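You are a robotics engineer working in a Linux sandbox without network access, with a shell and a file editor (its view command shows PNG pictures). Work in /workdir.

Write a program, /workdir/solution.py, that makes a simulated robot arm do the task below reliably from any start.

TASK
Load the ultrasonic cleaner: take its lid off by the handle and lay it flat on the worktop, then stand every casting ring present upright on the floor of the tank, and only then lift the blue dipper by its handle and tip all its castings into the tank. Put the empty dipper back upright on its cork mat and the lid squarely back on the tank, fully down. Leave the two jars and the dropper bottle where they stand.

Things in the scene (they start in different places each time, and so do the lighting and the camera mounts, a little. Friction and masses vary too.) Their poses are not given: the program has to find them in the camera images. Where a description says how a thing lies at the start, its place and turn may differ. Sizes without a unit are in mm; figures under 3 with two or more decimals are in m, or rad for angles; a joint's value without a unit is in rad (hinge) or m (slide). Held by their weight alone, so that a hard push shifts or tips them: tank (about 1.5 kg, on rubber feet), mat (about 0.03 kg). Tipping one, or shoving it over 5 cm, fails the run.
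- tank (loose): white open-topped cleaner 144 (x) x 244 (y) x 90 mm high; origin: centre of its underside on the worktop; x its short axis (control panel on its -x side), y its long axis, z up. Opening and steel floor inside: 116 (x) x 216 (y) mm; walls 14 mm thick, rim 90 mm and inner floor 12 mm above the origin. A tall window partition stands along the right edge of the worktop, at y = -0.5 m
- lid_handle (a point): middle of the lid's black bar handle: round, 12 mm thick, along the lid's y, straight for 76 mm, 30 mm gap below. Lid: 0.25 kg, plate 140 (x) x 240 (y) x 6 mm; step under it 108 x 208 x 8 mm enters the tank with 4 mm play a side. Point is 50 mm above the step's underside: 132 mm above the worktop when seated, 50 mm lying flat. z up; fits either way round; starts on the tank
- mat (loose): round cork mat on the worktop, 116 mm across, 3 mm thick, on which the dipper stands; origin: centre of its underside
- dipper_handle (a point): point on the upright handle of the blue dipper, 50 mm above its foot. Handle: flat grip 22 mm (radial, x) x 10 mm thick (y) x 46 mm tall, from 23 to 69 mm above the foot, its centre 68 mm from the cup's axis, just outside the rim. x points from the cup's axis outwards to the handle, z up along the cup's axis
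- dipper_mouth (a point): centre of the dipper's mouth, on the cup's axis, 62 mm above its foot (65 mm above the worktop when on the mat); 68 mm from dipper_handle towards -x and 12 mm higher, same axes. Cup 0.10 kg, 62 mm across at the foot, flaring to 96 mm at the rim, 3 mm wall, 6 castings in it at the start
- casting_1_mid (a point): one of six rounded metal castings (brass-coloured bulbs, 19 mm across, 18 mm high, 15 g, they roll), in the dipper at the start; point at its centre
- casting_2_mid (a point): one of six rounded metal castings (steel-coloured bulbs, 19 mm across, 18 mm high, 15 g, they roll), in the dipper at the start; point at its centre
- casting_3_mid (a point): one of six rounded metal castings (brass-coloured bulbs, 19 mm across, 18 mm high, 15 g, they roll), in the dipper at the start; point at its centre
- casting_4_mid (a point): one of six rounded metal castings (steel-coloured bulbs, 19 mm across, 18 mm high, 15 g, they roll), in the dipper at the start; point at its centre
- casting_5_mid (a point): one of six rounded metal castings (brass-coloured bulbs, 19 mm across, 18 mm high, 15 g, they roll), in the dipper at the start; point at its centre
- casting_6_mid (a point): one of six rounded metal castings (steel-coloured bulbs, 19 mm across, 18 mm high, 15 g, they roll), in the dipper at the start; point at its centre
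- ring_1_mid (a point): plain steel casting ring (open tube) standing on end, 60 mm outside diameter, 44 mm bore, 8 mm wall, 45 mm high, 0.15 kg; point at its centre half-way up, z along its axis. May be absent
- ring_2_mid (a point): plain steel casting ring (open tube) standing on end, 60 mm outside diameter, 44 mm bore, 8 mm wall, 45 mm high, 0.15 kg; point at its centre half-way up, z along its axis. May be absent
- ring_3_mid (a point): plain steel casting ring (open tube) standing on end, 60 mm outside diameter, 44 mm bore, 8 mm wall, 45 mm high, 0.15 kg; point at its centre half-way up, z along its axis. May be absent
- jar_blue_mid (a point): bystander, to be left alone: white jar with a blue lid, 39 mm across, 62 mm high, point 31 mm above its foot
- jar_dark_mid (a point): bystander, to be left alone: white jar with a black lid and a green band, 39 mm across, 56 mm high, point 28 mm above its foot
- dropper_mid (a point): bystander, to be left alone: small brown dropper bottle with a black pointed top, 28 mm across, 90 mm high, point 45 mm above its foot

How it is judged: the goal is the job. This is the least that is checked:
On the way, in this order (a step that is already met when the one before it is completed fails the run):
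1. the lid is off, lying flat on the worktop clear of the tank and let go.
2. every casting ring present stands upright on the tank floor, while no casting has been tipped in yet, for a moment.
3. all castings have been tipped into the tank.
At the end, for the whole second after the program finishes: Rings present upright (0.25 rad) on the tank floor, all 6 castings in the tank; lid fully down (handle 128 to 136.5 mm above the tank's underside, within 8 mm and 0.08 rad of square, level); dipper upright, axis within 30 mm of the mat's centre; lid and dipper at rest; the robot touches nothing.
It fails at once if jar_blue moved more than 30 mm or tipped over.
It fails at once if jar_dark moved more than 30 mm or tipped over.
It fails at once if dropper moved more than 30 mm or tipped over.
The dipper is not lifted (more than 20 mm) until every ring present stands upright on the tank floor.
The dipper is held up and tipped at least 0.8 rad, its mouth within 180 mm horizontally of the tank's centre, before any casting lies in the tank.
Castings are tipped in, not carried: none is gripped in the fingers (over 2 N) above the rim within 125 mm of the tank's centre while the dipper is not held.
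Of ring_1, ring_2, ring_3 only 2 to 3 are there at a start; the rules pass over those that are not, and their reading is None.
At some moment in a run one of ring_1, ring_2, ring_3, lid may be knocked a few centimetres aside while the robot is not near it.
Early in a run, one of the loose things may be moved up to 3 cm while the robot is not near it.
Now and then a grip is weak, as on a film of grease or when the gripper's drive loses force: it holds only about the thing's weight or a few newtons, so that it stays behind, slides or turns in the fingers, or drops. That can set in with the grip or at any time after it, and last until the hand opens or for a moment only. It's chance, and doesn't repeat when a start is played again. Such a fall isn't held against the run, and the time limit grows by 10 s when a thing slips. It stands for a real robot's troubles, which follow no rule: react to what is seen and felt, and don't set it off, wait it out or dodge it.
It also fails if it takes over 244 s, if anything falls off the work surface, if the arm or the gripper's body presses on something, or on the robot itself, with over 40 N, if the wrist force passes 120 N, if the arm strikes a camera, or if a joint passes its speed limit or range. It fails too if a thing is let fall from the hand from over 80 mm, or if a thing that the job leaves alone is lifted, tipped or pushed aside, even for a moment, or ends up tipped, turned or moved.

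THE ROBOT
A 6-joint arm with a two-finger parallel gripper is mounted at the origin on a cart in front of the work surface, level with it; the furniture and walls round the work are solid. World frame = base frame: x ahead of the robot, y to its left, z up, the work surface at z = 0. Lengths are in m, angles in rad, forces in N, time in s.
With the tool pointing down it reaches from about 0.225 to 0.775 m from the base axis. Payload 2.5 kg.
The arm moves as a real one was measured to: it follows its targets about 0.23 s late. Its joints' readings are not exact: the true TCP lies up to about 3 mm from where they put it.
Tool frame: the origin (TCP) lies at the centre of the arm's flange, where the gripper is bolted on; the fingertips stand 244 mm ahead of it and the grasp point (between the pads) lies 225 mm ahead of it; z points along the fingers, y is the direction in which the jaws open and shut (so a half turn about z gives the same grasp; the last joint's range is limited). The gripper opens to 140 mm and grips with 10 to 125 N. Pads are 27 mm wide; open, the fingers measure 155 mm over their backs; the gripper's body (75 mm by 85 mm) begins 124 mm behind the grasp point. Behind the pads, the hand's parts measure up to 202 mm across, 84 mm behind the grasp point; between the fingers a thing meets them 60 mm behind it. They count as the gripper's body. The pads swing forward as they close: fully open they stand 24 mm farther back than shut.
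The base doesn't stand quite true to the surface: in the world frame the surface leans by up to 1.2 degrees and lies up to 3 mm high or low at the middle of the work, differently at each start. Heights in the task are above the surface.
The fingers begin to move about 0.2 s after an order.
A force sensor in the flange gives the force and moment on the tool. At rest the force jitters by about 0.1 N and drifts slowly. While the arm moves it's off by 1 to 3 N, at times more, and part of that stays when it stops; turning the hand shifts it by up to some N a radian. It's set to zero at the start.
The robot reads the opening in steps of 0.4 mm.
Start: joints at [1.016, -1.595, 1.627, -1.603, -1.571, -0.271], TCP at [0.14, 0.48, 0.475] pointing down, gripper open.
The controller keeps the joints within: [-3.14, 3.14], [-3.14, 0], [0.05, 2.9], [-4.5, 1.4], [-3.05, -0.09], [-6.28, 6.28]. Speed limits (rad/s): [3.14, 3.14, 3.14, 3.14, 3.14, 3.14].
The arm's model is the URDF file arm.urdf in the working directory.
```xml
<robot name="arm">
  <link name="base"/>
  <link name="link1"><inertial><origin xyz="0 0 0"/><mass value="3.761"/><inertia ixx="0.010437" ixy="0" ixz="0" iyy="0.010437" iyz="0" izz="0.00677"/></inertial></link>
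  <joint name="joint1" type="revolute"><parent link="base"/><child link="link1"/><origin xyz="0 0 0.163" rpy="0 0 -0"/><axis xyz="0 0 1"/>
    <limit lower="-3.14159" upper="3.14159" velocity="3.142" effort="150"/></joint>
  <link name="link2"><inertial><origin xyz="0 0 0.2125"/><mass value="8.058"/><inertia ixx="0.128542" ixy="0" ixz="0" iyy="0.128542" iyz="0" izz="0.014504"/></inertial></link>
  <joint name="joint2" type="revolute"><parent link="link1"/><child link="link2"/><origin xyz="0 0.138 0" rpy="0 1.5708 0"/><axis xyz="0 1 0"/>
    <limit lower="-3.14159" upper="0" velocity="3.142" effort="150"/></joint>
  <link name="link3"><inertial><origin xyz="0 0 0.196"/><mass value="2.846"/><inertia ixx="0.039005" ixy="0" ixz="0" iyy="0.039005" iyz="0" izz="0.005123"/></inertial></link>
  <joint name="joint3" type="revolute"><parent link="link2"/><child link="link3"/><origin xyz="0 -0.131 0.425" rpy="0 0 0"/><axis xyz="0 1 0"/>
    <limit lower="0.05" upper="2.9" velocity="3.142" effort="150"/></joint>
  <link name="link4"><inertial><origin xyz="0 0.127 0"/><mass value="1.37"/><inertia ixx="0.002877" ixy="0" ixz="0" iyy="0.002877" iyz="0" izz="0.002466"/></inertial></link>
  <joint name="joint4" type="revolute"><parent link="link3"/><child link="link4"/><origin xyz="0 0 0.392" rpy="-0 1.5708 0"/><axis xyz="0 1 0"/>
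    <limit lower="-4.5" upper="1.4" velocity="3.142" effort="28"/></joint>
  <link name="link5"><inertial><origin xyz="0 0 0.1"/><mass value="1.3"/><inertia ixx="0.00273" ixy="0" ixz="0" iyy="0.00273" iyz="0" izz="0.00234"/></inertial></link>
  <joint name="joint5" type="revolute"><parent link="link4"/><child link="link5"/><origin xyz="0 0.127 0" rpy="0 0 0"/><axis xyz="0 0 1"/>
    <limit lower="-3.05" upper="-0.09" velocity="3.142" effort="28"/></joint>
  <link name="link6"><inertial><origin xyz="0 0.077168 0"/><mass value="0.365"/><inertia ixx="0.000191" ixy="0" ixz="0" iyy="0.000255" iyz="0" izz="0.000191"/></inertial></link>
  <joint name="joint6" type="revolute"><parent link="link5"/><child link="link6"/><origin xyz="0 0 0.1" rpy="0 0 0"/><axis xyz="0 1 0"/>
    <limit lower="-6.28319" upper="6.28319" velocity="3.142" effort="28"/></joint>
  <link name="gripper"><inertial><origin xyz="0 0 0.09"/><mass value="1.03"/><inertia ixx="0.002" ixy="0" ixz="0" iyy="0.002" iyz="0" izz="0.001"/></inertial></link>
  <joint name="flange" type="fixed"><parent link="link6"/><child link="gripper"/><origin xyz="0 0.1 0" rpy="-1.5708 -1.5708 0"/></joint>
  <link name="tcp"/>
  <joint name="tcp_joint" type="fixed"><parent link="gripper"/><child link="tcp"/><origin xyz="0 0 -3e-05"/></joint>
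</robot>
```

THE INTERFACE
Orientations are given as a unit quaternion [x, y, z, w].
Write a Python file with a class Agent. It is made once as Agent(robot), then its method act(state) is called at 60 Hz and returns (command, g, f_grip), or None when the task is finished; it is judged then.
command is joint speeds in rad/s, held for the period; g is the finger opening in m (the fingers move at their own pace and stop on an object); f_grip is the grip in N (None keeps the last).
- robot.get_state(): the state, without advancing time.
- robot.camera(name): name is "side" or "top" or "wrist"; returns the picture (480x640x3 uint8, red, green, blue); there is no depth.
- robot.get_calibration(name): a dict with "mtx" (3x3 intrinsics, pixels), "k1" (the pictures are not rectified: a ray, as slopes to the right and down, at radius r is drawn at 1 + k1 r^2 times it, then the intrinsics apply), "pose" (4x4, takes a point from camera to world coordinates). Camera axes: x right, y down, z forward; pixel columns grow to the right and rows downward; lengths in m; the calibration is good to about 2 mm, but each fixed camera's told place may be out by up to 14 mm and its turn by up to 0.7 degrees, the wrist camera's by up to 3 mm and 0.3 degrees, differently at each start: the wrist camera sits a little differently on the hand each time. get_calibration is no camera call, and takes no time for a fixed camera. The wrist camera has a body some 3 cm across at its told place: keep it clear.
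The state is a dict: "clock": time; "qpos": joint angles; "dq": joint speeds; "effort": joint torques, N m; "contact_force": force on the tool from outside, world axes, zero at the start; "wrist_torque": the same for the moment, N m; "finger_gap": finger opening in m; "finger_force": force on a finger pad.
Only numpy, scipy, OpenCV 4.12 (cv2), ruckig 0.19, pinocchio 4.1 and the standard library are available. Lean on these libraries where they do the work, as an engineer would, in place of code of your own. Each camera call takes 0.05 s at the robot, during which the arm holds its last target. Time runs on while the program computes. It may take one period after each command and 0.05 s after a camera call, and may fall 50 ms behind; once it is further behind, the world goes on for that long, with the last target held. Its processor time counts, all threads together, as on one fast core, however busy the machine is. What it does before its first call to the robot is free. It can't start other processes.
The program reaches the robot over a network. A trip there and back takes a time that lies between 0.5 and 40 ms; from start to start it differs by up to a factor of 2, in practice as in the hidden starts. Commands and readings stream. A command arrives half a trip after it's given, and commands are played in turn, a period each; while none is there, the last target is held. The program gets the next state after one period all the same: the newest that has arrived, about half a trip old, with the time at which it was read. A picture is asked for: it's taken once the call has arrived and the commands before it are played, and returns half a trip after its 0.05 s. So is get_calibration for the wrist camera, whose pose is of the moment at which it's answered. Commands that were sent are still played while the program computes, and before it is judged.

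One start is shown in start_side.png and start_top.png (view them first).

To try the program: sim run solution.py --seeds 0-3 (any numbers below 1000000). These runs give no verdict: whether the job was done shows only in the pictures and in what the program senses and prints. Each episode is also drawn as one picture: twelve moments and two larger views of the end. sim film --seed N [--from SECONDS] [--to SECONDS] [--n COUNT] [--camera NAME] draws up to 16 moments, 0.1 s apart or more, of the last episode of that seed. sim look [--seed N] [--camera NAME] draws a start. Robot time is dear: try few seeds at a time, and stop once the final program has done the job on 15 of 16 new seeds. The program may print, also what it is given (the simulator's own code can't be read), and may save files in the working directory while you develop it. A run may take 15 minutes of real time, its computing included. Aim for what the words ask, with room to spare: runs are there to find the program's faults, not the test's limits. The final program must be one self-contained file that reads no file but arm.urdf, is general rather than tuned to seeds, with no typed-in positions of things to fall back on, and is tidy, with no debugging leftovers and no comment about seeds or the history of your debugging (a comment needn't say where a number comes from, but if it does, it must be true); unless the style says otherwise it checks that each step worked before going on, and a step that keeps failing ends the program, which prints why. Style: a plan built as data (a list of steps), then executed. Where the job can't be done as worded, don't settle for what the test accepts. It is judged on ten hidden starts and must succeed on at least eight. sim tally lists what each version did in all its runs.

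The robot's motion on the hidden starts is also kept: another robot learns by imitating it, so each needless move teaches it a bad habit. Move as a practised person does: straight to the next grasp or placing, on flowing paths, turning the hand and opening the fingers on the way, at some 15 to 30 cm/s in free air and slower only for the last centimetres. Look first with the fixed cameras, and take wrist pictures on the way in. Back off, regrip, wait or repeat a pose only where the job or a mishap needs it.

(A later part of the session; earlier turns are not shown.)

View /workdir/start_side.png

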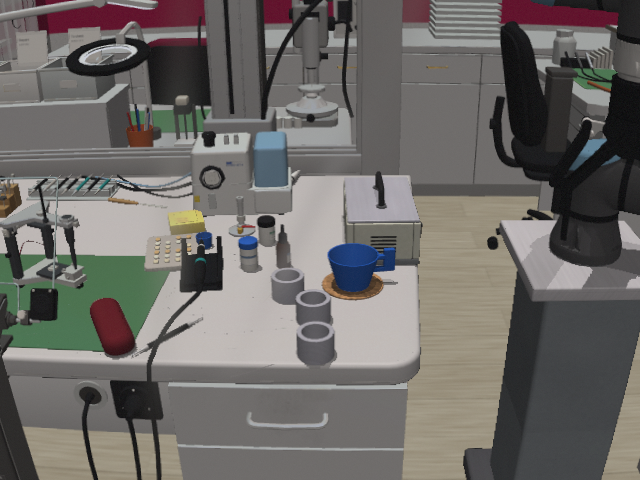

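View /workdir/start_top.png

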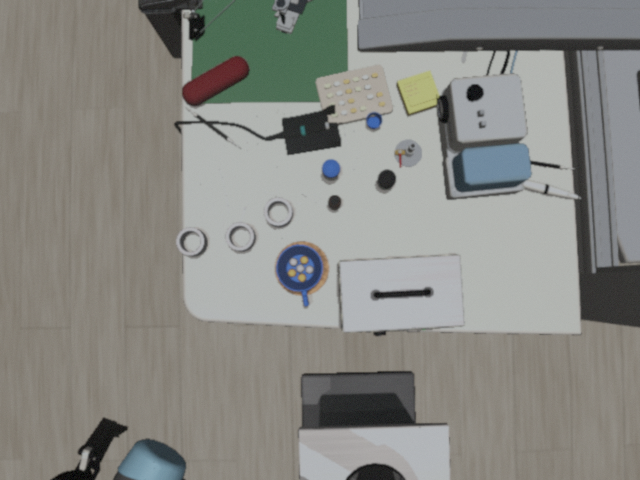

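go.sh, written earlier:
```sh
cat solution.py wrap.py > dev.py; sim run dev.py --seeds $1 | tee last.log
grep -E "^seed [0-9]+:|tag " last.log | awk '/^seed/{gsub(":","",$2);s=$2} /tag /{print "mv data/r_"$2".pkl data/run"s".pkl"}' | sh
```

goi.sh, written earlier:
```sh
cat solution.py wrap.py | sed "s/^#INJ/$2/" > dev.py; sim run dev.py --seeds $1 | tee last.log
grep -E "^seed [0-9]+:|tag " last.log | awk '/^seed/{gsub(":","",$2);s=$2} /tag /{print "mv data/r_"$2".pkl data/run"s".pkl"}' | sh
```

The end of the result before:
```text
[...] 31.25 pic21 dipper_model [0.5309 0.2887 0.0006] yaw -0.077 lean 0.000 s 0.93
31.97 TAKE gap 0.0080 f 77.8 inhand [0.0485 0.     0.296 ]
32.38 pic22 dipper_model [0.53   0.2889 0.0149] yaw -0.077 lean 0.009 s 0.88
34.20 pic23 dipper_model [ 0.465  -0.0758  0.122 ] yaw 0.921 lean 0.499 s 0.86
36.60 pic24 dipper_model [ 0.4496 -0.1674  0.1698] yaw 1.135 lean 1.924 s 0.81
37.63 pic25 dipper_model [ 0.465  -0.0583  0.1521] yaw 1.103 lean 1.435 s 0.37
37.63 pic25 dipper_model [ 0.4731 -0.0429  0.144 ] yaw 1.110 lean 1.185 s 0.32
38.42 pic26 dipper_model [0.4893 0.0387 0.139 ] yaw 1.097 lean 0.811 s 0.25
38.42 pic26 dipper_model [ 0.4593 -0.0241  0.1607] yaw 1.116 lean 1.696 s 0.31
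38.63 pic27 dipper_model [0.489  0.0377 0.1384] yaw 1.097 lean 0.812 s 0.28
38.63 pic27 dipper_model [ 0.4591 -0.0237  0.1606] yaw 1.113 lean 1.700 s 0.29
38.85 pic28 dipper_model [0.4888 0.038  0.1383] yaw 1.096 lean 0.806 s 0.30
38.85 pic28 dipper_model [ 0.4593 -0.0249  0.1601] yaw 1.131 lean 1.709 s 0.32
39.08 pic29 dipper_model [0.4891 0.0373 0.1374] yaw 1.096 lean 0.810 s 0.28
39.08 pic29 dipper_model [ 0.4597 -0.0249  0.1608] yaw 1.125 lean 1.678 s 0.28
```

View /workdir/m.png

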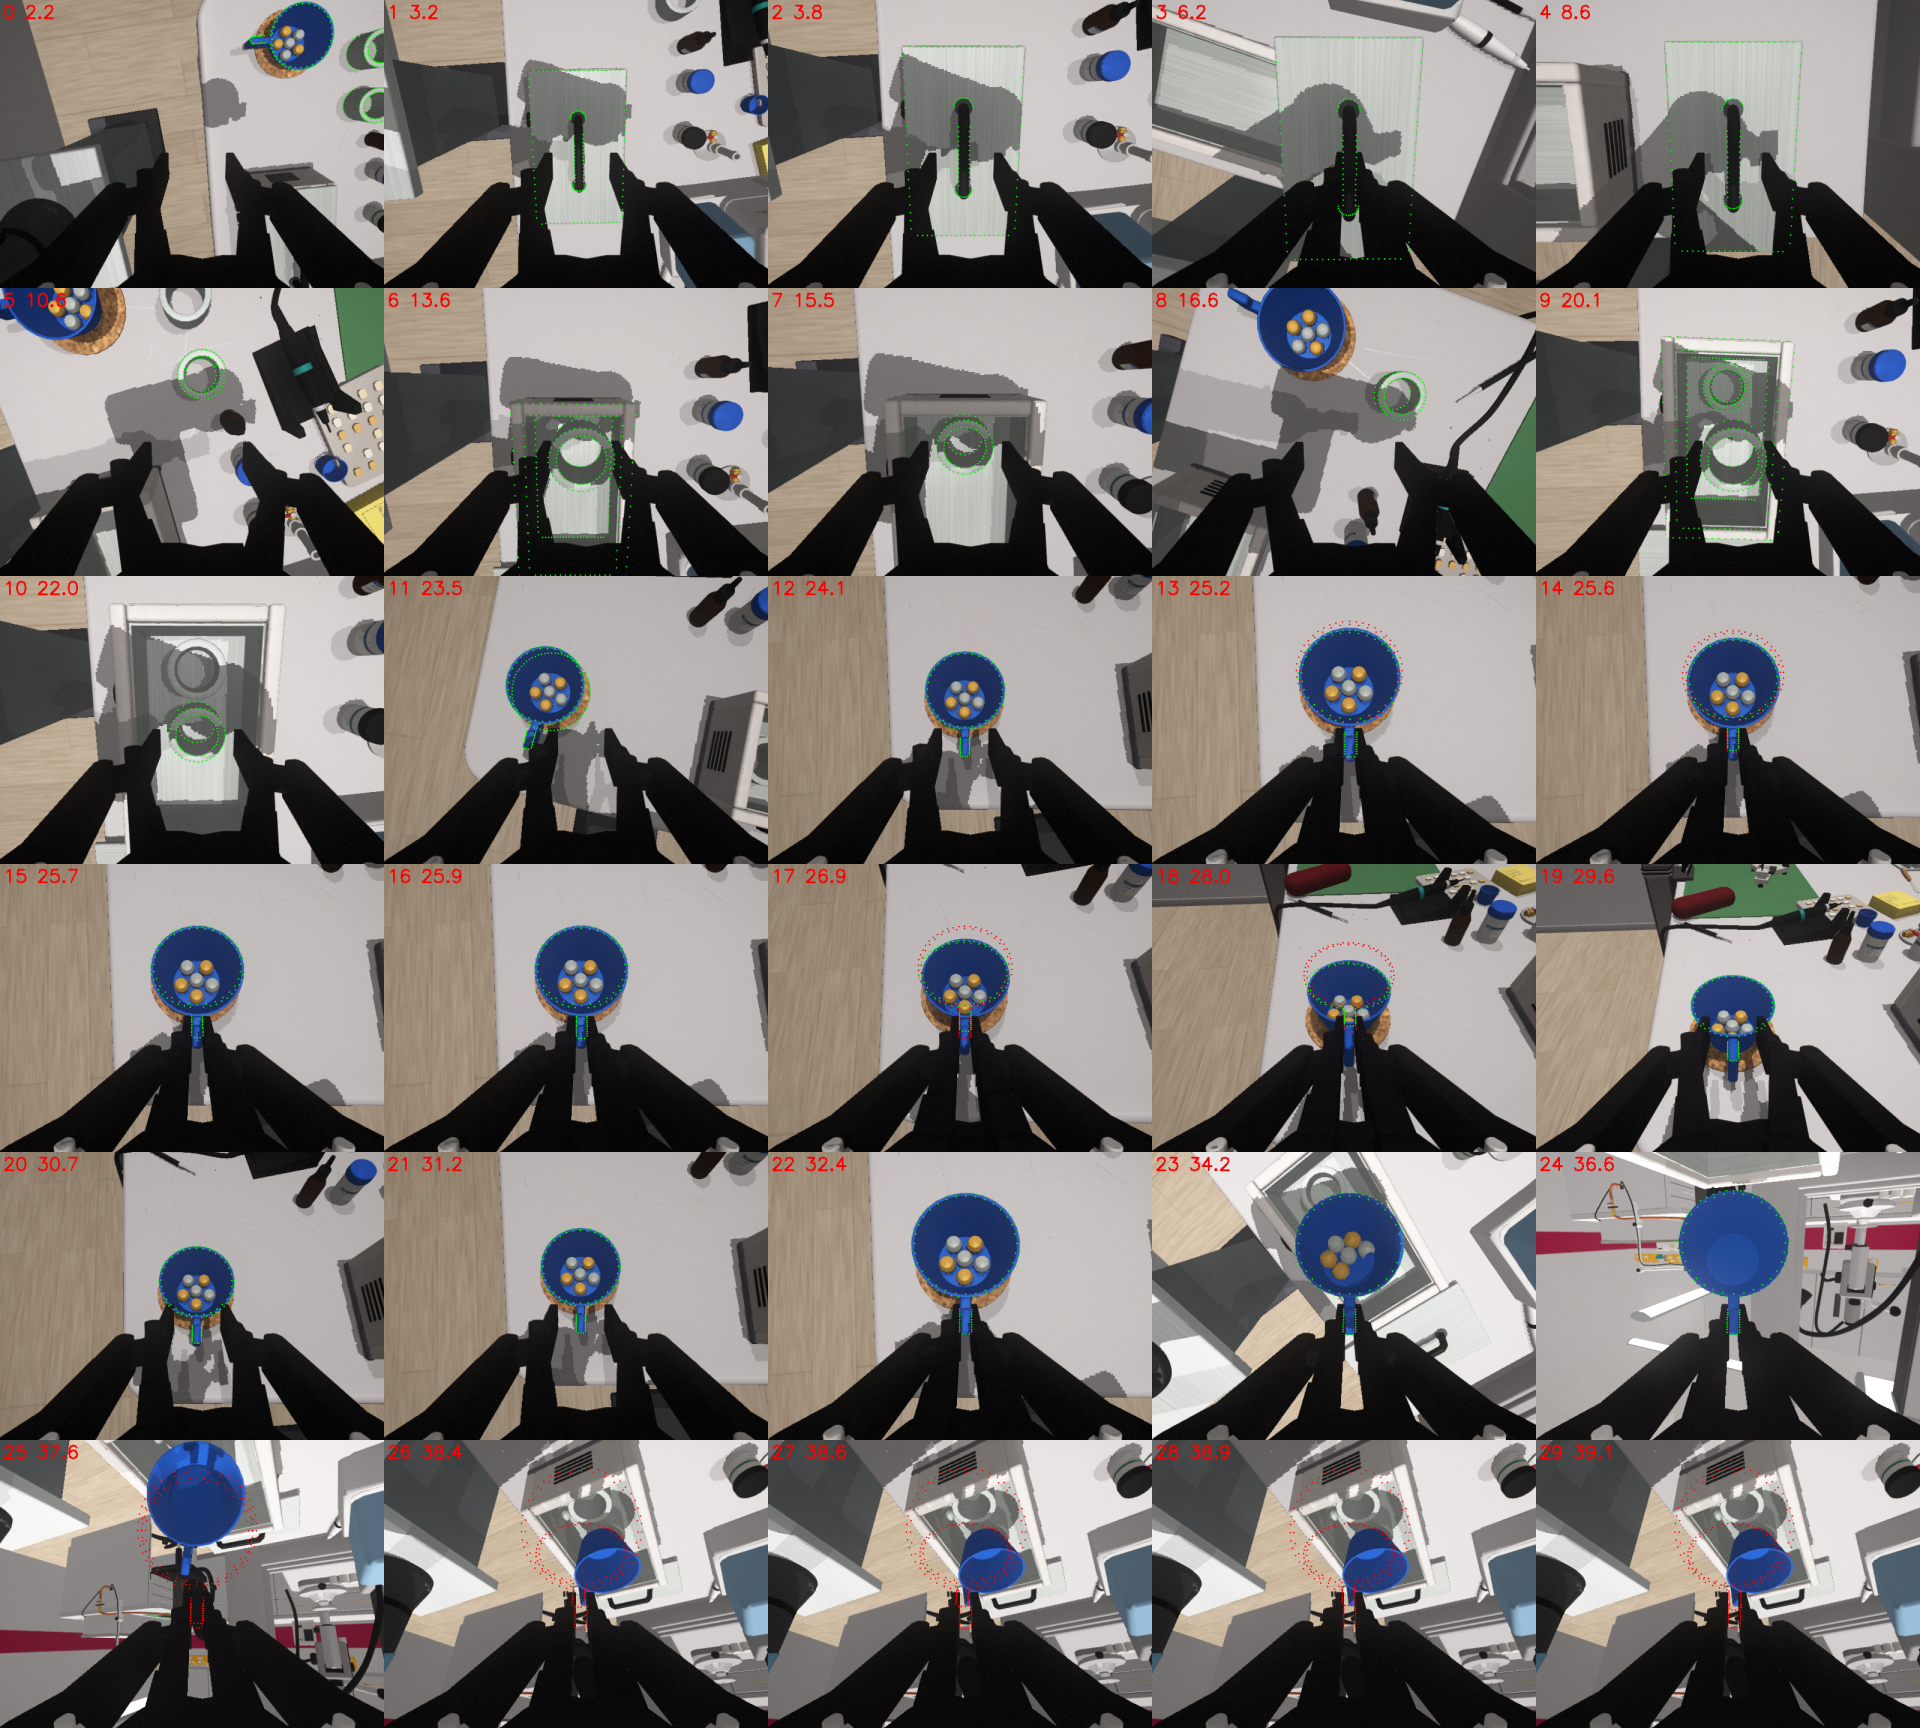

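```bash
cd /workdir; wc -l solution.py; sed -n 1,480p solution.py
```

```bash
cd /workdir; sed -n 481,900p solution.py
```

```bash
cd /workdir; sed -n 901,1400p solution.py
```

```bash
cd /workdir; cat wrap.py go.sh goi.sh fin.py ed.py; sim tally
```

```text
1475 solution.py
"""Load the ultrasonic cleaner.

The top camera gives a first map of the worktop, from which the plan (a list of
steps) is built.  On the way to each grasp or placing, an edge model of the thing
is fitted to a wrist picture.  Things are set down by touch, and each step checks
its result and is tried again if it failed.

Lengths are in m and angles in rad.  A hand pose is (x, y, z, yaw, pitch): yaw is
the heading of the hand's camera side, and pitch leans the fingers towards it.
"""
import os
from collections import namedtuple
from functools import cache
from itertools import product

import cv2
import numpy as np
import pinocchio as pin
import ruckig

cv2.setNumThreads(1)

# ---- The robot
DT = 1 / 60
GRASP_POINT = np.array([0.0, 0.0, 0.225])
SERVO_LEAD = 0.11       # s by which the targets lead the path, to cancel part of the arm's lag
SETTLE_TIME = 0.15      # s by which the arm still trails the path
CAMERA_TIME = 0.05
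MAX_JOINT_SPEED = 2.8
AIR_SPEED, LIFT_SPEED, TOUCH_SPEED = 0.28, 0.24, 0.015
YAW_SPEED, TILT_SPEED = 1.3, 0.85
TOUCH_FORCE, BUMP_FORCE = 3.5, 20.0
MAX_PITCH = 0.95        # the most the hand leans to level a thing that has turned in the fingers
EASY_YAW = 0.9          # middle of the hand headings that the job needs
REACH = 0.76
ATTEMPTS = 5

# ---- The workplace: the worktop's outline, and the part of it that is clear of built-in equipment
PARTITION = -0.458      # y of the face of its posts
WORKTOP = [(0.335, -0.445), (0.358, 0.0), (0.385, 0.35), (0.43, 0.395), (0.9, 0.395), (0.9, -0.445)]
CLEAR_AREA = [(0.2, PARTITION), (0.2, 0.6), (0.76, 0.6), (0.76, 0.2), (0.725, 0.18), (0.725, -0.03),
              (0.685, -0.05), (0.685, -0.14), (0.625, -0.15), (0.625, -0.31), (0.6, -0.4), (0.6, PARTITION)]
EQUIPMENT_HEIGHT = 0.16

# ---- The things
TANK_HALF, TANK_INNER, TANK_RIM, TANK_FLOOR = (0.072, 0.122), (0.058, 0.108), 0.090, 0.012
LID_HALF, LID_STEP, LID_TOP, LID_BAR, LID_SEAT = (0.070, 0.120), (0.054, 0.104), 0.014, 0.050, 0.082
RING_RADIUS, RING_BORE, RING_HEIGHT = 0.030, 0.022, 0.045
CUP_RADIUS, CUP_HEIGHT = 0.048, 0.062
MAT_RADIUS, MAT_HEIGHT = 0.058, 0.003
BOTTLE_RADIUS, TALLEST = 0.024, 0.090
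BEVEL = 0.0004          # a lit top face looks this much smaller than the thing

# ---- How they are handled
RING_GRASP_HEIGHT = 0.041
LYING_GRASP_HEIGHT = 0.036
RING_RELEASE_GAP = 0.070
DIPPER_GRASP = np.array([-0.070, 0.0, 0.050])
DIPPER_LEAN = np.radians(20)
CUP_MIDDLE = np.array([0.0, 0.0, 0.042])    # turning about this point keeps the cup's lowest part level
CUP_CARRY_HEIGHT = 0.160
CUP_HANG = 0.125                            # how far the cup can reach below the grasp point
POUR_HEADING = np.radians(65)               # away from the partition and from the wrist's singularity
POUR_TILTS = np.radians([112, 125, 132])

Step = namedtuple("Step", "title action args")
Sighting = namedtuple("Sighting", "pose support")       # support: share of a model's edges that were found
Thing = namedtuple("Thing", "name model hull opening width force")


class Mishap(Exception):
    """A step did not go as it should."""


# ======================================================================== geometry

def frame(position, yaw=0.0):
    pose = np.eye(4)
    pose[:3, :3] = pin.rpy.rpyToMatrix(0.0, 0.0, float(yaw))
    pose[:3, 3] = position
    return pose


def nudged(pose, delta):
    """The pose shifted by delta[:3] and turned about its origin by the rotation vector delta[3:]."""
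    moved = pose.copy()
    moved[:3, :3] = pin.exp3(np.asarray(delta[3:], float)) @ pose[:3, :3]
    moved[:3, 3] += delta[:3]
    return moved


def turned(pose, angles):
    """The pose turned about the vertical by each of the angles."""
    return [nudged(pose, [0, 0, 0, 0, 0, angle]) for angle in angles]


def apply(pose, points):
    return np.asarray(points) @ pose[:3, :3].T + pose[:3, 3]


def heading(pose):
    return np.arctan2(-pose[0, 1], pose[1, 1])


def lean(pose):
    return np.arccos(np.clip(pose[2, 2], -1, 1))


def nearest_turn(angle, reference, period=2 * np.pi):
    return angle + period * np.round((reference - angle) / period)


def direction(angle):
    return np.stack([np.cos(angle), np.sin(angle)], -1)


def flange_pose(hand, pivot):
    """The flange's pose when the point `pivot` of the tool frame is at the hand pose."""
    pose = np.eye(4)
    pose[:3, :3] = pin.rpy.rpyToMatrix(np.pi, -float(hand[4]), float(hand[3]))
    pose[:3, 3] = hand[:3] - pose[:3, :3] @ pivot
    return pose


def rectangle(half):
    return np.array([(1, 1), (1, -1), (-1, -1), (-1, 1)]) * half


def rectangle_distance(points, pose, half):
    """Signed distance of points in the plane from a rectangle."""
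    outside = np.abs((points - pose[:2, 3]) @ pose[:2, :2]) - half
    return np.linalg.norm(np.maximum(outside, 0), axis=-1) + np.minimum(outside.max(-1), 0)


def fingertip_reach(gap):
    """How far ahead of the flange the fingertips stand; they swing on 100 mm links."""
    return 0.144 + np.sqrt(0.1 ** 2 - (gap / 2 - 0.005) ** 2)


# ======================================================================== edge models
# A model maps the eye's place in a thing's frame to its visible edges: rows of (point, tangent, shade).
# Seen from above, shade is 1 if the edge's left side (a loop's inside) is the brighter, -1 if the darker, else 0.

def line(start, end, count, shade=0):
    start, end = np.array(start, float), np.array(end, float)
    edges = np.empty((count, 7))
    edges[:, :3] = start + (np.arange(count)[:, None] + 0.5) / count * (end - start)
    edges[:, 3:6], edges[:, 6] = (end - start) / np.linalg.norm(end - start), shade
    return edges


@cache
def circle(radius, z, count, shade=0, centre=(0.0, 0.0)):
    out = direction(np.arange(count) * 2 * np.pi / count)
    return np.column_stack([centre + radius * out, np.full(count, z), -out[:, 1], out[:, 0],
                            np.zeros(count), np.full(count, shade)])


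@cache
def outline(half, z, count, shade=0, corner=0.005):
    """A rectangle with `count` points on each side, short of its corners."""
    x, y = half
    return np.vstack([line((s * x, s * (corner - y), z), (s * x, s * (y - corner), z), count, shade) for s in (-1, 1)]
                     + [line((s * (x - corner), s * y, z), (s * (corner - x), s * y, z), count, shade) for s in (-1, 1)])


def crossing(edges, eye, z):
    """Where the sight lines to the edge points cross the height z."""
    points = edges[:, :3]
    return (points + (z - points[:, 2:]) / (eye[2] - points[:, 2:]) * (eye - points))[:, :2]


def ring_model(eye):
    """Holds for a ring that stands, leans or lies."""
    lit = int(eye[2] - RING_HEIGHT > np.hypot(*eye[:2]))
    edges = []
    for z, beyond, shade in ((RING_HEIGHT, eye[2] > RING_HEIGHT, lit), (0.0, eye[2] < 0, 0)):
        if beyond:
            edges += [circle(RING_RADIUS - BEVEL, z, 40, shade), circle(RING_BORE + BEVEL, z, 40, -shade)]
        else:
            outer, bore = circle(RING_RADIUS, z, 24), circle(RING_BORE, z, 24)
            edges += [outer[outer[:, :2] @ eye[:2] > RING_RADIUS * (RING_RADIUS + 0.01)],
                      bore[np.hypot(*crossing(bore, eye, RING_HEIGHT - z).T) < RING_BORE - 0.002]]
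    if not lit:
        spread = np.arccos(min(RING_RADIUS / np.hypot(*eye[:2]), 1.0))
        edges += [line((*side, 0.0), (*side, RING_HEIGHT), 12)
                  for side in RING_RADIUS * direction(np.arctan2(eye[1], eye[0]) + np.array([-spread, spread]))]
    return np.vstack(edges)


def lid_model(eye):
    across = np.array([eye[2] - LID_BAR, 0.0, -eye[0]])
    across *= 0.006 / np.linalg.norm(across)
    bar = [line(s * across + (0, -0.036 * s, LID_BAR), s * across + (0, 0.036 * s, LID_BAR), 14, -1) for s in (-1, 1)]
    feet = np.vstack([circle(0.011, LID_TOP + 0.002, 28, -1, (0.0, y)) for y in (-0.052, 0.052)])
    plate = outline((LID_HALF[0] - BEVEL, LID_HALF[1] - BEVEL), LID_TOP, 20, 1)
    return np.vstack([plate, *bar, feet[np.abs(feet[:, 1]) > 0.051]])


def tank_model(eye):
    floor, rim = outline(TANK_INNER, TANK_FLOOR, 22, 1), outline(TANK_INNER, TANK_RIM, 16, -1)
    return np.vstack([rim, outline(TANK_HALF, TANK_RIM, 16),
                      floor[(np.abs(crossing(floor, eye, TANK_RIM)) < np.subtract(TANK_INNER, 0.002)).all(1)]])


def dipper_model(eye):
    """The dipper's x axis points from the handle to the cup."""
    edges = [circle(CUP_RADIUS, CUP_HEIGHT, 48)[np.arange(48) != 24], circle(CUP_RADIUS - 0.003, CUP_HEIGHT, 32),
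             line((-0.079, -0.004, 0.069), (-0.079, 0.004, 0.069), 3)]
    edges += [line((-0.078, y, 0.069), (-0.058, y, 0.069), 10) for y in (-0.005, 0.005)]
    return np.vstack(edges)


def mat_model(eye):
    return circle(MAT_RADIUS, MAT_HEIGHT, 72)


def finger_edges(gap):
    """Outline of the two pads in the tool frame, as the wrist camera sees it."""
    tip, half, edges = fingertip_reach(gap), 0.0127, []
    for side in (-1, 1):
        face, back = side * gap / 2, side * (gap / 2 + 0.0075)
        edges += [line((half - 0.002, face, tip), (0.002 - half, face, tip), 14),
                  line((half, face + side * 0.001, tip), (half, back - side * 0.001, tip), 7),
                  line((half, back, tip - 0.003), (half, back, tip - 0.035), 10),
                  line((-half, face, tip - 0.003), (-half, face, tip - 0.035), 10)]
    return np.vstack(edges)


def hand_hulls(gap):
    """Corner points, in the tool frame, of convex parts that cover the gripper."""
    def section(half_width, y_from, y_to, z):
        return [(x, y, z) for x in (-half_width, half_width) for y in (y_from, y_to)]

    tip, face = fingertip_reach(gap), gap / 2
    pad = section(0.0135, face, face + 0.008, tip) + section(0.0135, face, face + 0.012, tip - 0.065)
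    knuckle = section(0.016, face + 0.002, face + 0.036, tip - 0.068) + section(0.017, 0.008, 0.065, 0.07)
    body = section(0.016, -0.05, 0.05, 0.09) + section(0.016, -0.05, 0.05, 0.06)
    return [np.array(part) * (1, side, 1) for part in (pad, knuckle) for side in (-1, 1)] + [np.array(body)]


def loops(*circles):
    return np.vstack([circle(radius, z, 16)[:, :3] for radius, z in circles])


LID = Thing("lid", lid_model, np.array([(*corner, z) for half, z in ((LID_STEP, 0.0), (LID_HALF, 0.008))
                                        for corner in rectangle(half)]), 0.055, 0.012, 50.0)
RING = Thing("ring", ring_model, loops((RING_RADIUS, 0.0), (RING_RADIUS, RING_HEIGHT)), 0.086, 0.060, 40.0)
DIPPER = Thing("dipper", dipper_model, loops((0.031, 0.0), (CUP_RADIUS, CUP_HEIGHT)), 0.045, 0.010, 80.0)
DIPPER_SHAPE = np.vstack([DIPPER.hull, list(product([-0.079], (-0.005, 0.005), (0.023, 0.069)))])


# ======================================================================== vision

def edge_directions(image, faint):
    """Per pixel, the edge normal's doubled angle (cos, sin) and the direction of brightening (u, v).

    All four fade out where the relative contrast is below `faint`.
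    """
    smooth = cv2.GaussianBlur(cv2.LUT(image, np.log(np.arange(12, 268, dtype=np.float32))), (3, 3), 0.8)
    du, dv = (cv2.Sobel(smooth, -1, *order, scale=1 / 8) for order in ((1, 0), (0, 1)))
    uu, vv, uv, u, v = (cv2.transform(p, np.full((1, 3), 1 / 3)) for p in (du * du, dv * dv, du * dv, du, dv))
    strength = uu + vv + faint ** 2
    return cv2.merge([(uu - vv) / strength, 2 * uv / strength, u / np.sqrt(strength), v / np.sqrt(strength)])


def best_of(sightings):
    return max(sightings, key=lambda sighting: sighting.support)


def is_blue(image):
    red, blue = image[..., 0].astype(int), image[..., 2].astype(int)
    return blue > 1.3 * red + 12


def blobs(mask):
    """The pixels (row, column) of each connected region of a mask."""
    count, labels = cv2.connectedComponents(mask.astype(np.uint8))
    pixels = np.argwhere(labels)
    owner = labels[pixels[:, 0], pixels[:, 1]]
    return [pixels[owner == label] for label in range(1, count)]


class View:
    """A picture, with the camera's lens and pose and, for the wrist camera, the flange's pose."""

    def __init__(self, image, calibration, pose, faint=0.016, flange=None):
        self.image, self.pose, self.faint, self.flange = image, pose, faint, flange
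        self.matrix, self.k1 = np.asarray(calibration["mtx"]), calibration["k1"]
        self.usable = np.zeros(image.shape[:2], np.uint8)
        self.usable[4:-4, 4:-4] = 1

    def project(self, points):
        local = (points - self.pose[:3, 3]) @ self.pose[:3, :3]
        slope = np.clip(local[..., :2] / np.maximum(local[..., 2:], 0.01), -1.5, 1.5)
        slope = slope * (1 + self.k1 * (slope[..., :1] ** 2 + slope[..., 1:] ** 2))
        return slope * self.matrix.diagonal()[:2] + self.matrix[:2, 2]

    def hide(self, points):
        """Ignore the part of the picture covered by the convex hull of the points."""
        hull = cv2.convexHull(np.rint(self.project(points)).astype(np.int32))
        cv2.fillConvexPoly(self.usable, hull, 0)
        cv2.polylines(self.usable, [hull], True, 0, 7)

    @staticmethod
    def sample(layer, pixels, interpolation=cv2.INTER_LINEAR):
        return cv2.remap(layer, pixels.astype(np.float32), None, interpolation)

    def sees(self, points):
        return self.sample(self.usable, self.project(points)[None], cv2.INTER_NEAREST)[0] > 0

    def edges(self, model, pose):
        """The model's edge points in the world, their leftward normals in the picture, and their shades."""
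        edges = model((self.pose[:3, 3] - pose[:3, 3]) @ pose[:3, :3])
        points = apply(pose, edges[:, :3])
        along = self.project(points + 1e-3 * edges[:, 3:6] @ pose[:3, :3].T) - self.project(points)
        along /= np.linalg.norm(along, axis=1, keepdims=True) + 1e-9
        return points, along[:, ::-1] * (1, -1), edges[:, 6]

    def search(self, model, poses, reach, keep, step=0.0035):
        """The best matching of the poses, each shifted horizontally by up to `reach`."""
        ticks = step * np.arange(-round(reach / step), round(reach / step) + 1)
        shifts = np.stack(np.meshgrid(ticks, ticks), -1).reshape(-1, 2).astype(np.float32)
        templates = []
        for pose in poses:
            points, normals, shades = (part[::2] for part in self.edges(model, pose))
            slide = np.stack([(self.project(points + d) - self.project(points - d)) / (2 * reach)
                              for d in reach * np.eye(3)[:2]])
            u, v = normals.T
            weights = np.column_stack([u * u - v * v, 2 * u * v, shades * u, shades * v]) / len(points)
            templates.append([part.astype(np.float32) for part in (self.project(points), slide, weights)])

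        margin = 4 + reach * np.abs(templates[0][1]).sum(0).max(0)
        pixels, size = np.vstack([template[0] for template in templates]), np.array(self.usable.shape[::-1])
        low = np.clip(pixels.min(0) - margin, 0, size - 8).astype(int)
        high = np.clip(pixels.max(0) + margin, low + 8, size).astype(int)
        window = np.s_[low[1]:high[1], low[0]:high[0]]
        directions = cv2.GaussianBlur(edge_directions(self.image[window], self.faint), (7, 7), 1.5)
        directions *= self.usable[window][..., None]

        found = []
        for pose, (pixels, slide, weights) in zip(poses, templates):
            shifted = (pixels - low).astype(np.float32) + (shifts @ slide.reshape(2, -1)).reshape(len(shifts), -1, 2)
            scores = self.sample(directions, shifted, cv2.INTER_NEAREST).reshape(len(shifts), -1) @ weights.ravel()
            for _ in range(keep):
                best = scores.argmax()
                found.append((scores[best], nudged(pose, [*shifts[best], 0, 0, 0, 0])))
                scores[np.abs(shifts - shifts[best]).max(1) < 1.5 * step] = -np.inf
        return [pose for _, pose in sorted(found, key=lambda item: -item[0])[:keep]]

    def edge_offsets(self, pixels, normals, shades, reach):
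        """Distance along each normal to the likeliest edge, and how clear that edge is (0 to 1)."""
        steps = np.arange(-reach - 1, reach + 1.1, 0.5)
        strip = pixels[:, None] + steps[:, None] * normals[:, None]
        aside = (normals[:, ::-1] * (1, -1))[:, None]
        profile = sum(self.sample(self.image, strip + k * aside).astype(np.float32) for k in (-1, 0, 1)) / 3
        change, ones = profile[:, 2:] - profile[:, :-2], np.ones(3, np.float32)
        slope = np.sqrt(change ** 2 @ ones)
        left, middle, right = slope[:, :-2], slope[:, 1:-1], slope[:, 2:]
        contrast = middle / (profile[:, 2:-2] @ ones / 3 + 12)
        clarity = contrast ** 2 / (contrast ** 2 + (3 * self.faint) ** 2) * ((middle >= left) & (middle > right))
        clarity *= np.where(shades[:, None] * (change[:, 1:-1] @ ones) < 0, 0.15, 1.0)
        pick = np.arange(len(pixels)), (clarity * np.exp(-0.5 * (steps[2:-2] / reach) ** 2)).argmax(1)
        bend = np.maximum(2 * middle[pick] - left[pick] - right[pick], 1e-3)
        return steps[2:-2][pick[1]] + np.clip(0.25 * (right[pick] - left[pick]) / bend, -0.5, 0.5), clarity[pick]

    def fit(self, model, pose, spread, reaches=(6, 4, 2.5)):
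        """Fit the model to the picture's edges; `spread` is the doubt in the pose's six coordinates."""
        spread, moved, support = np.asarray(spread), np.zeros(6), 0.0
        for reach in reaches:
            points, normals, shades = self.edges(model, pose)
            seen = self.sees(points)
            if seen.mean() < 0.15:
                return Sighting(pose, 0.0)
            points, normals = points[seen], normals[seen]
            pixels = self.project(points)
            offsets, clarity = self.edge_offsets(pixels, normals, shades[seen], reach)
            push = np.stack([((self.project(points + d) - pixels) * normals).sum(1) for d in 1e-4 * np.eye(3)], 1) / 1e-4
            jacobian = np.hstack([push, np.cross(points - pose[:3, 3], push)])
            misses = offsets
            for scale in np.geomspace(reach, 0.8, 5):
                weighted = jacobian.T * (clarity / (1 + (misses / scale) ** 2) ** 2)
                delta = np.linalg.solve(weighted @ jacobian + np.diag(spread ** -2.0),
                                        weighted @ offsets - moved / spread ** 2)
                misses = offsets - jacobian @ delta
            pose, moved = nudged(pose, delta), moved + delta
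            support = (clarity * np.exp(-0.5 * misses ** 2)).sum() / max(seen.sum(), 0.35 * len(seen))
        return Sighting(pose, support)

    def locate(self, model, poses, reach, spread, keep=3):
        fits = [self.fit(model, pose, spread) for pose in self.search(model, poses, reach, keep)]
        return best_of(fits)

    def match_blue(self, corners, poses):
        """The pose at which a convex shape best covers the largest blue region; for a blue thing seen edge-on."""
        regions = blobs(is_blue(self.image[::4, ::4]))
        if not regions:
            return Sighting(poses[0], 0.0)

        def covered(pixels):
            mask = np.zeros_like(self.usable[::4, ::4])
            return cv2.fillConvexPoly(mask, cv2.convexHull(np.rint(pixels).astype(np.int32)), 1) & self.usable[::4, ::4]

        blue = covered(max(regions, key=len)[:, ::-1].copy())
        shapes = [covered(self.project(apply(pose, corners)) / 4) for pose in poses]
        overlaps = np.array([np.count_nonzero(shape & blue) / (np.count_nonzero(shape | blue) + 1) for shape in shapes])
        return Sighting(poses[overlaps.argmax()], 0.75 * overlaps.max())


class Grid:
    """Cells over the work area."""

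    def __init__(self, cell, low=(0.28, -0.5), high=(0.79, 0.46)):
        self.cell, self.low = cell, np.array(low)
        self.xy = np.stack(np.meshgrid(*(np.arange(a, b, cell) for a, b in zip(low, high)), indexing="ij"), -1)

    def place(self, index):
        return self.low + self.cell * np.asarray(index)

    def picture(self, view, z):
        """The view redrawn as from straight above, true for things at the height z."""
        return view.sample(view.image, view.project(np.dstack([self.xy, np.full(self.xy.shape[:2], z)])))

    def depth_inside(self, polygon):
        """Signed distance from a polygon's border, positive inside."""
        inside = np.zeros(self.xy.shape[:2], np.uint8)
        cv2.fillPoly(inside, [np.rint((polygon - self.low) / self.cell).astype(np.int32)[:, ::-1].copy()], 1)
        inner, outer = (cv2.distanceTransform(mask, cv2.DIST_L2, 5) for mask in (inside, 1 - inside))
        return self.cell * (inner - outer + 0.5 - inside)

    def least_under(self, layer, half, yaw):
        """For each cell, the layer's least value under a rectangle centred there."""
        size = int(np.hypot(*half) / self.cell) + 1
        offsets = self.cell * (np.indices((2 * size + 1,) * 2).transpose(1, 2, 0) - size)
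        kernel = rectangle_distance(offsets, frame((0, 0, 0), yaw), half) < self.cell / 2
        return cv2.erode(layer.astype(np.float32), kernel.astype(np.uint8))


class Overhead:
    """Finds things roughly, anywhere on the worktop, in a view from above."""

    def __init__(self, view):
        self.view, self.grid = view, Grid(0.0015)
        self.clear = self.grid.depth_inside(CLEAR_AREA) > -0.02
        self.picture = self.grid.picture(view, RING_HEIGHT)
        self.grey = np.median(self.picture[self.clear & (self.grid.depth_inside(WORKTOP) > 0)])

    def shapes(self, mask):
        """Centre, length, width and axis heading of each solid region of the mask."""
        mask = cv2.morphologyEx((mask & self.clear).astype(np.uint8), cv2.MORPH_OPEN, np.ones((4, 4)))
        for pixels in blobs(mask):
            centre, (a, b), angle = cv2.minAreaRect(pixels.astype(np.float32))
            yield (self.grid.place(centre), self.grid.cell * max(a, b), self.grid.cell * min(a, b),
                   np.radians(angle + 90 * (b > a)))

    def lid(self):
        """The lid on the tank, by its black bar."""
        sightings, brightness = [], self.grid.picture(self.view, LID_SEAT + LID_BAR).max(2)
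        for darkness in (0.4, 0.55, 0.7):
            for centre, length, width, axis in self.shapes(brightness < darkness * self.grey):
                if 0.07 < length < 0.15 and width < 0.045:
                    guess = frame((*centre, LID_SEAT), nearest_turn(axis + np.pi / 2, 0, np.pi))
                    sightings.append(self.view.locate(lid_model, [guess], 0.02, [.01, .01, .003, .003, .003, .1]))
        if not sightings:
            raise Mishap("the lid is not to be seen")
        return best_of(sightings).pose

    def dipper(self):
        z = MAT_HEIGHT + CUP_HEIGHT
        regions = blobs(is_blue(self.grid.picture(self.view, z)) & self.clear)
        if not regions:
            raise Mishap("the dipper is not to be seen")
        points = self.grid.place(max(regions, key=len))
        cup = self.view.locate(lambda eye: circle(CUP_RADIUS, CUP_HEIGHT, 64), [frame((*points.mean(0), MAT_HEIGHT))],
                               0.02, [.01, .01, .001, .001, .001, .001]).pose[:2, 3]
        handle = points[np.linalg.norm(points - cup, axis=1) > CUP_RADIUS + 0.014]
        if not len(handle):
            raise Mishap("the dipper's handle is not to be seen")
        return frame((*cup, MAT_HEIGHT), np.arctan2(*(cup - np.median(handle, 0))[::-1]))
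```

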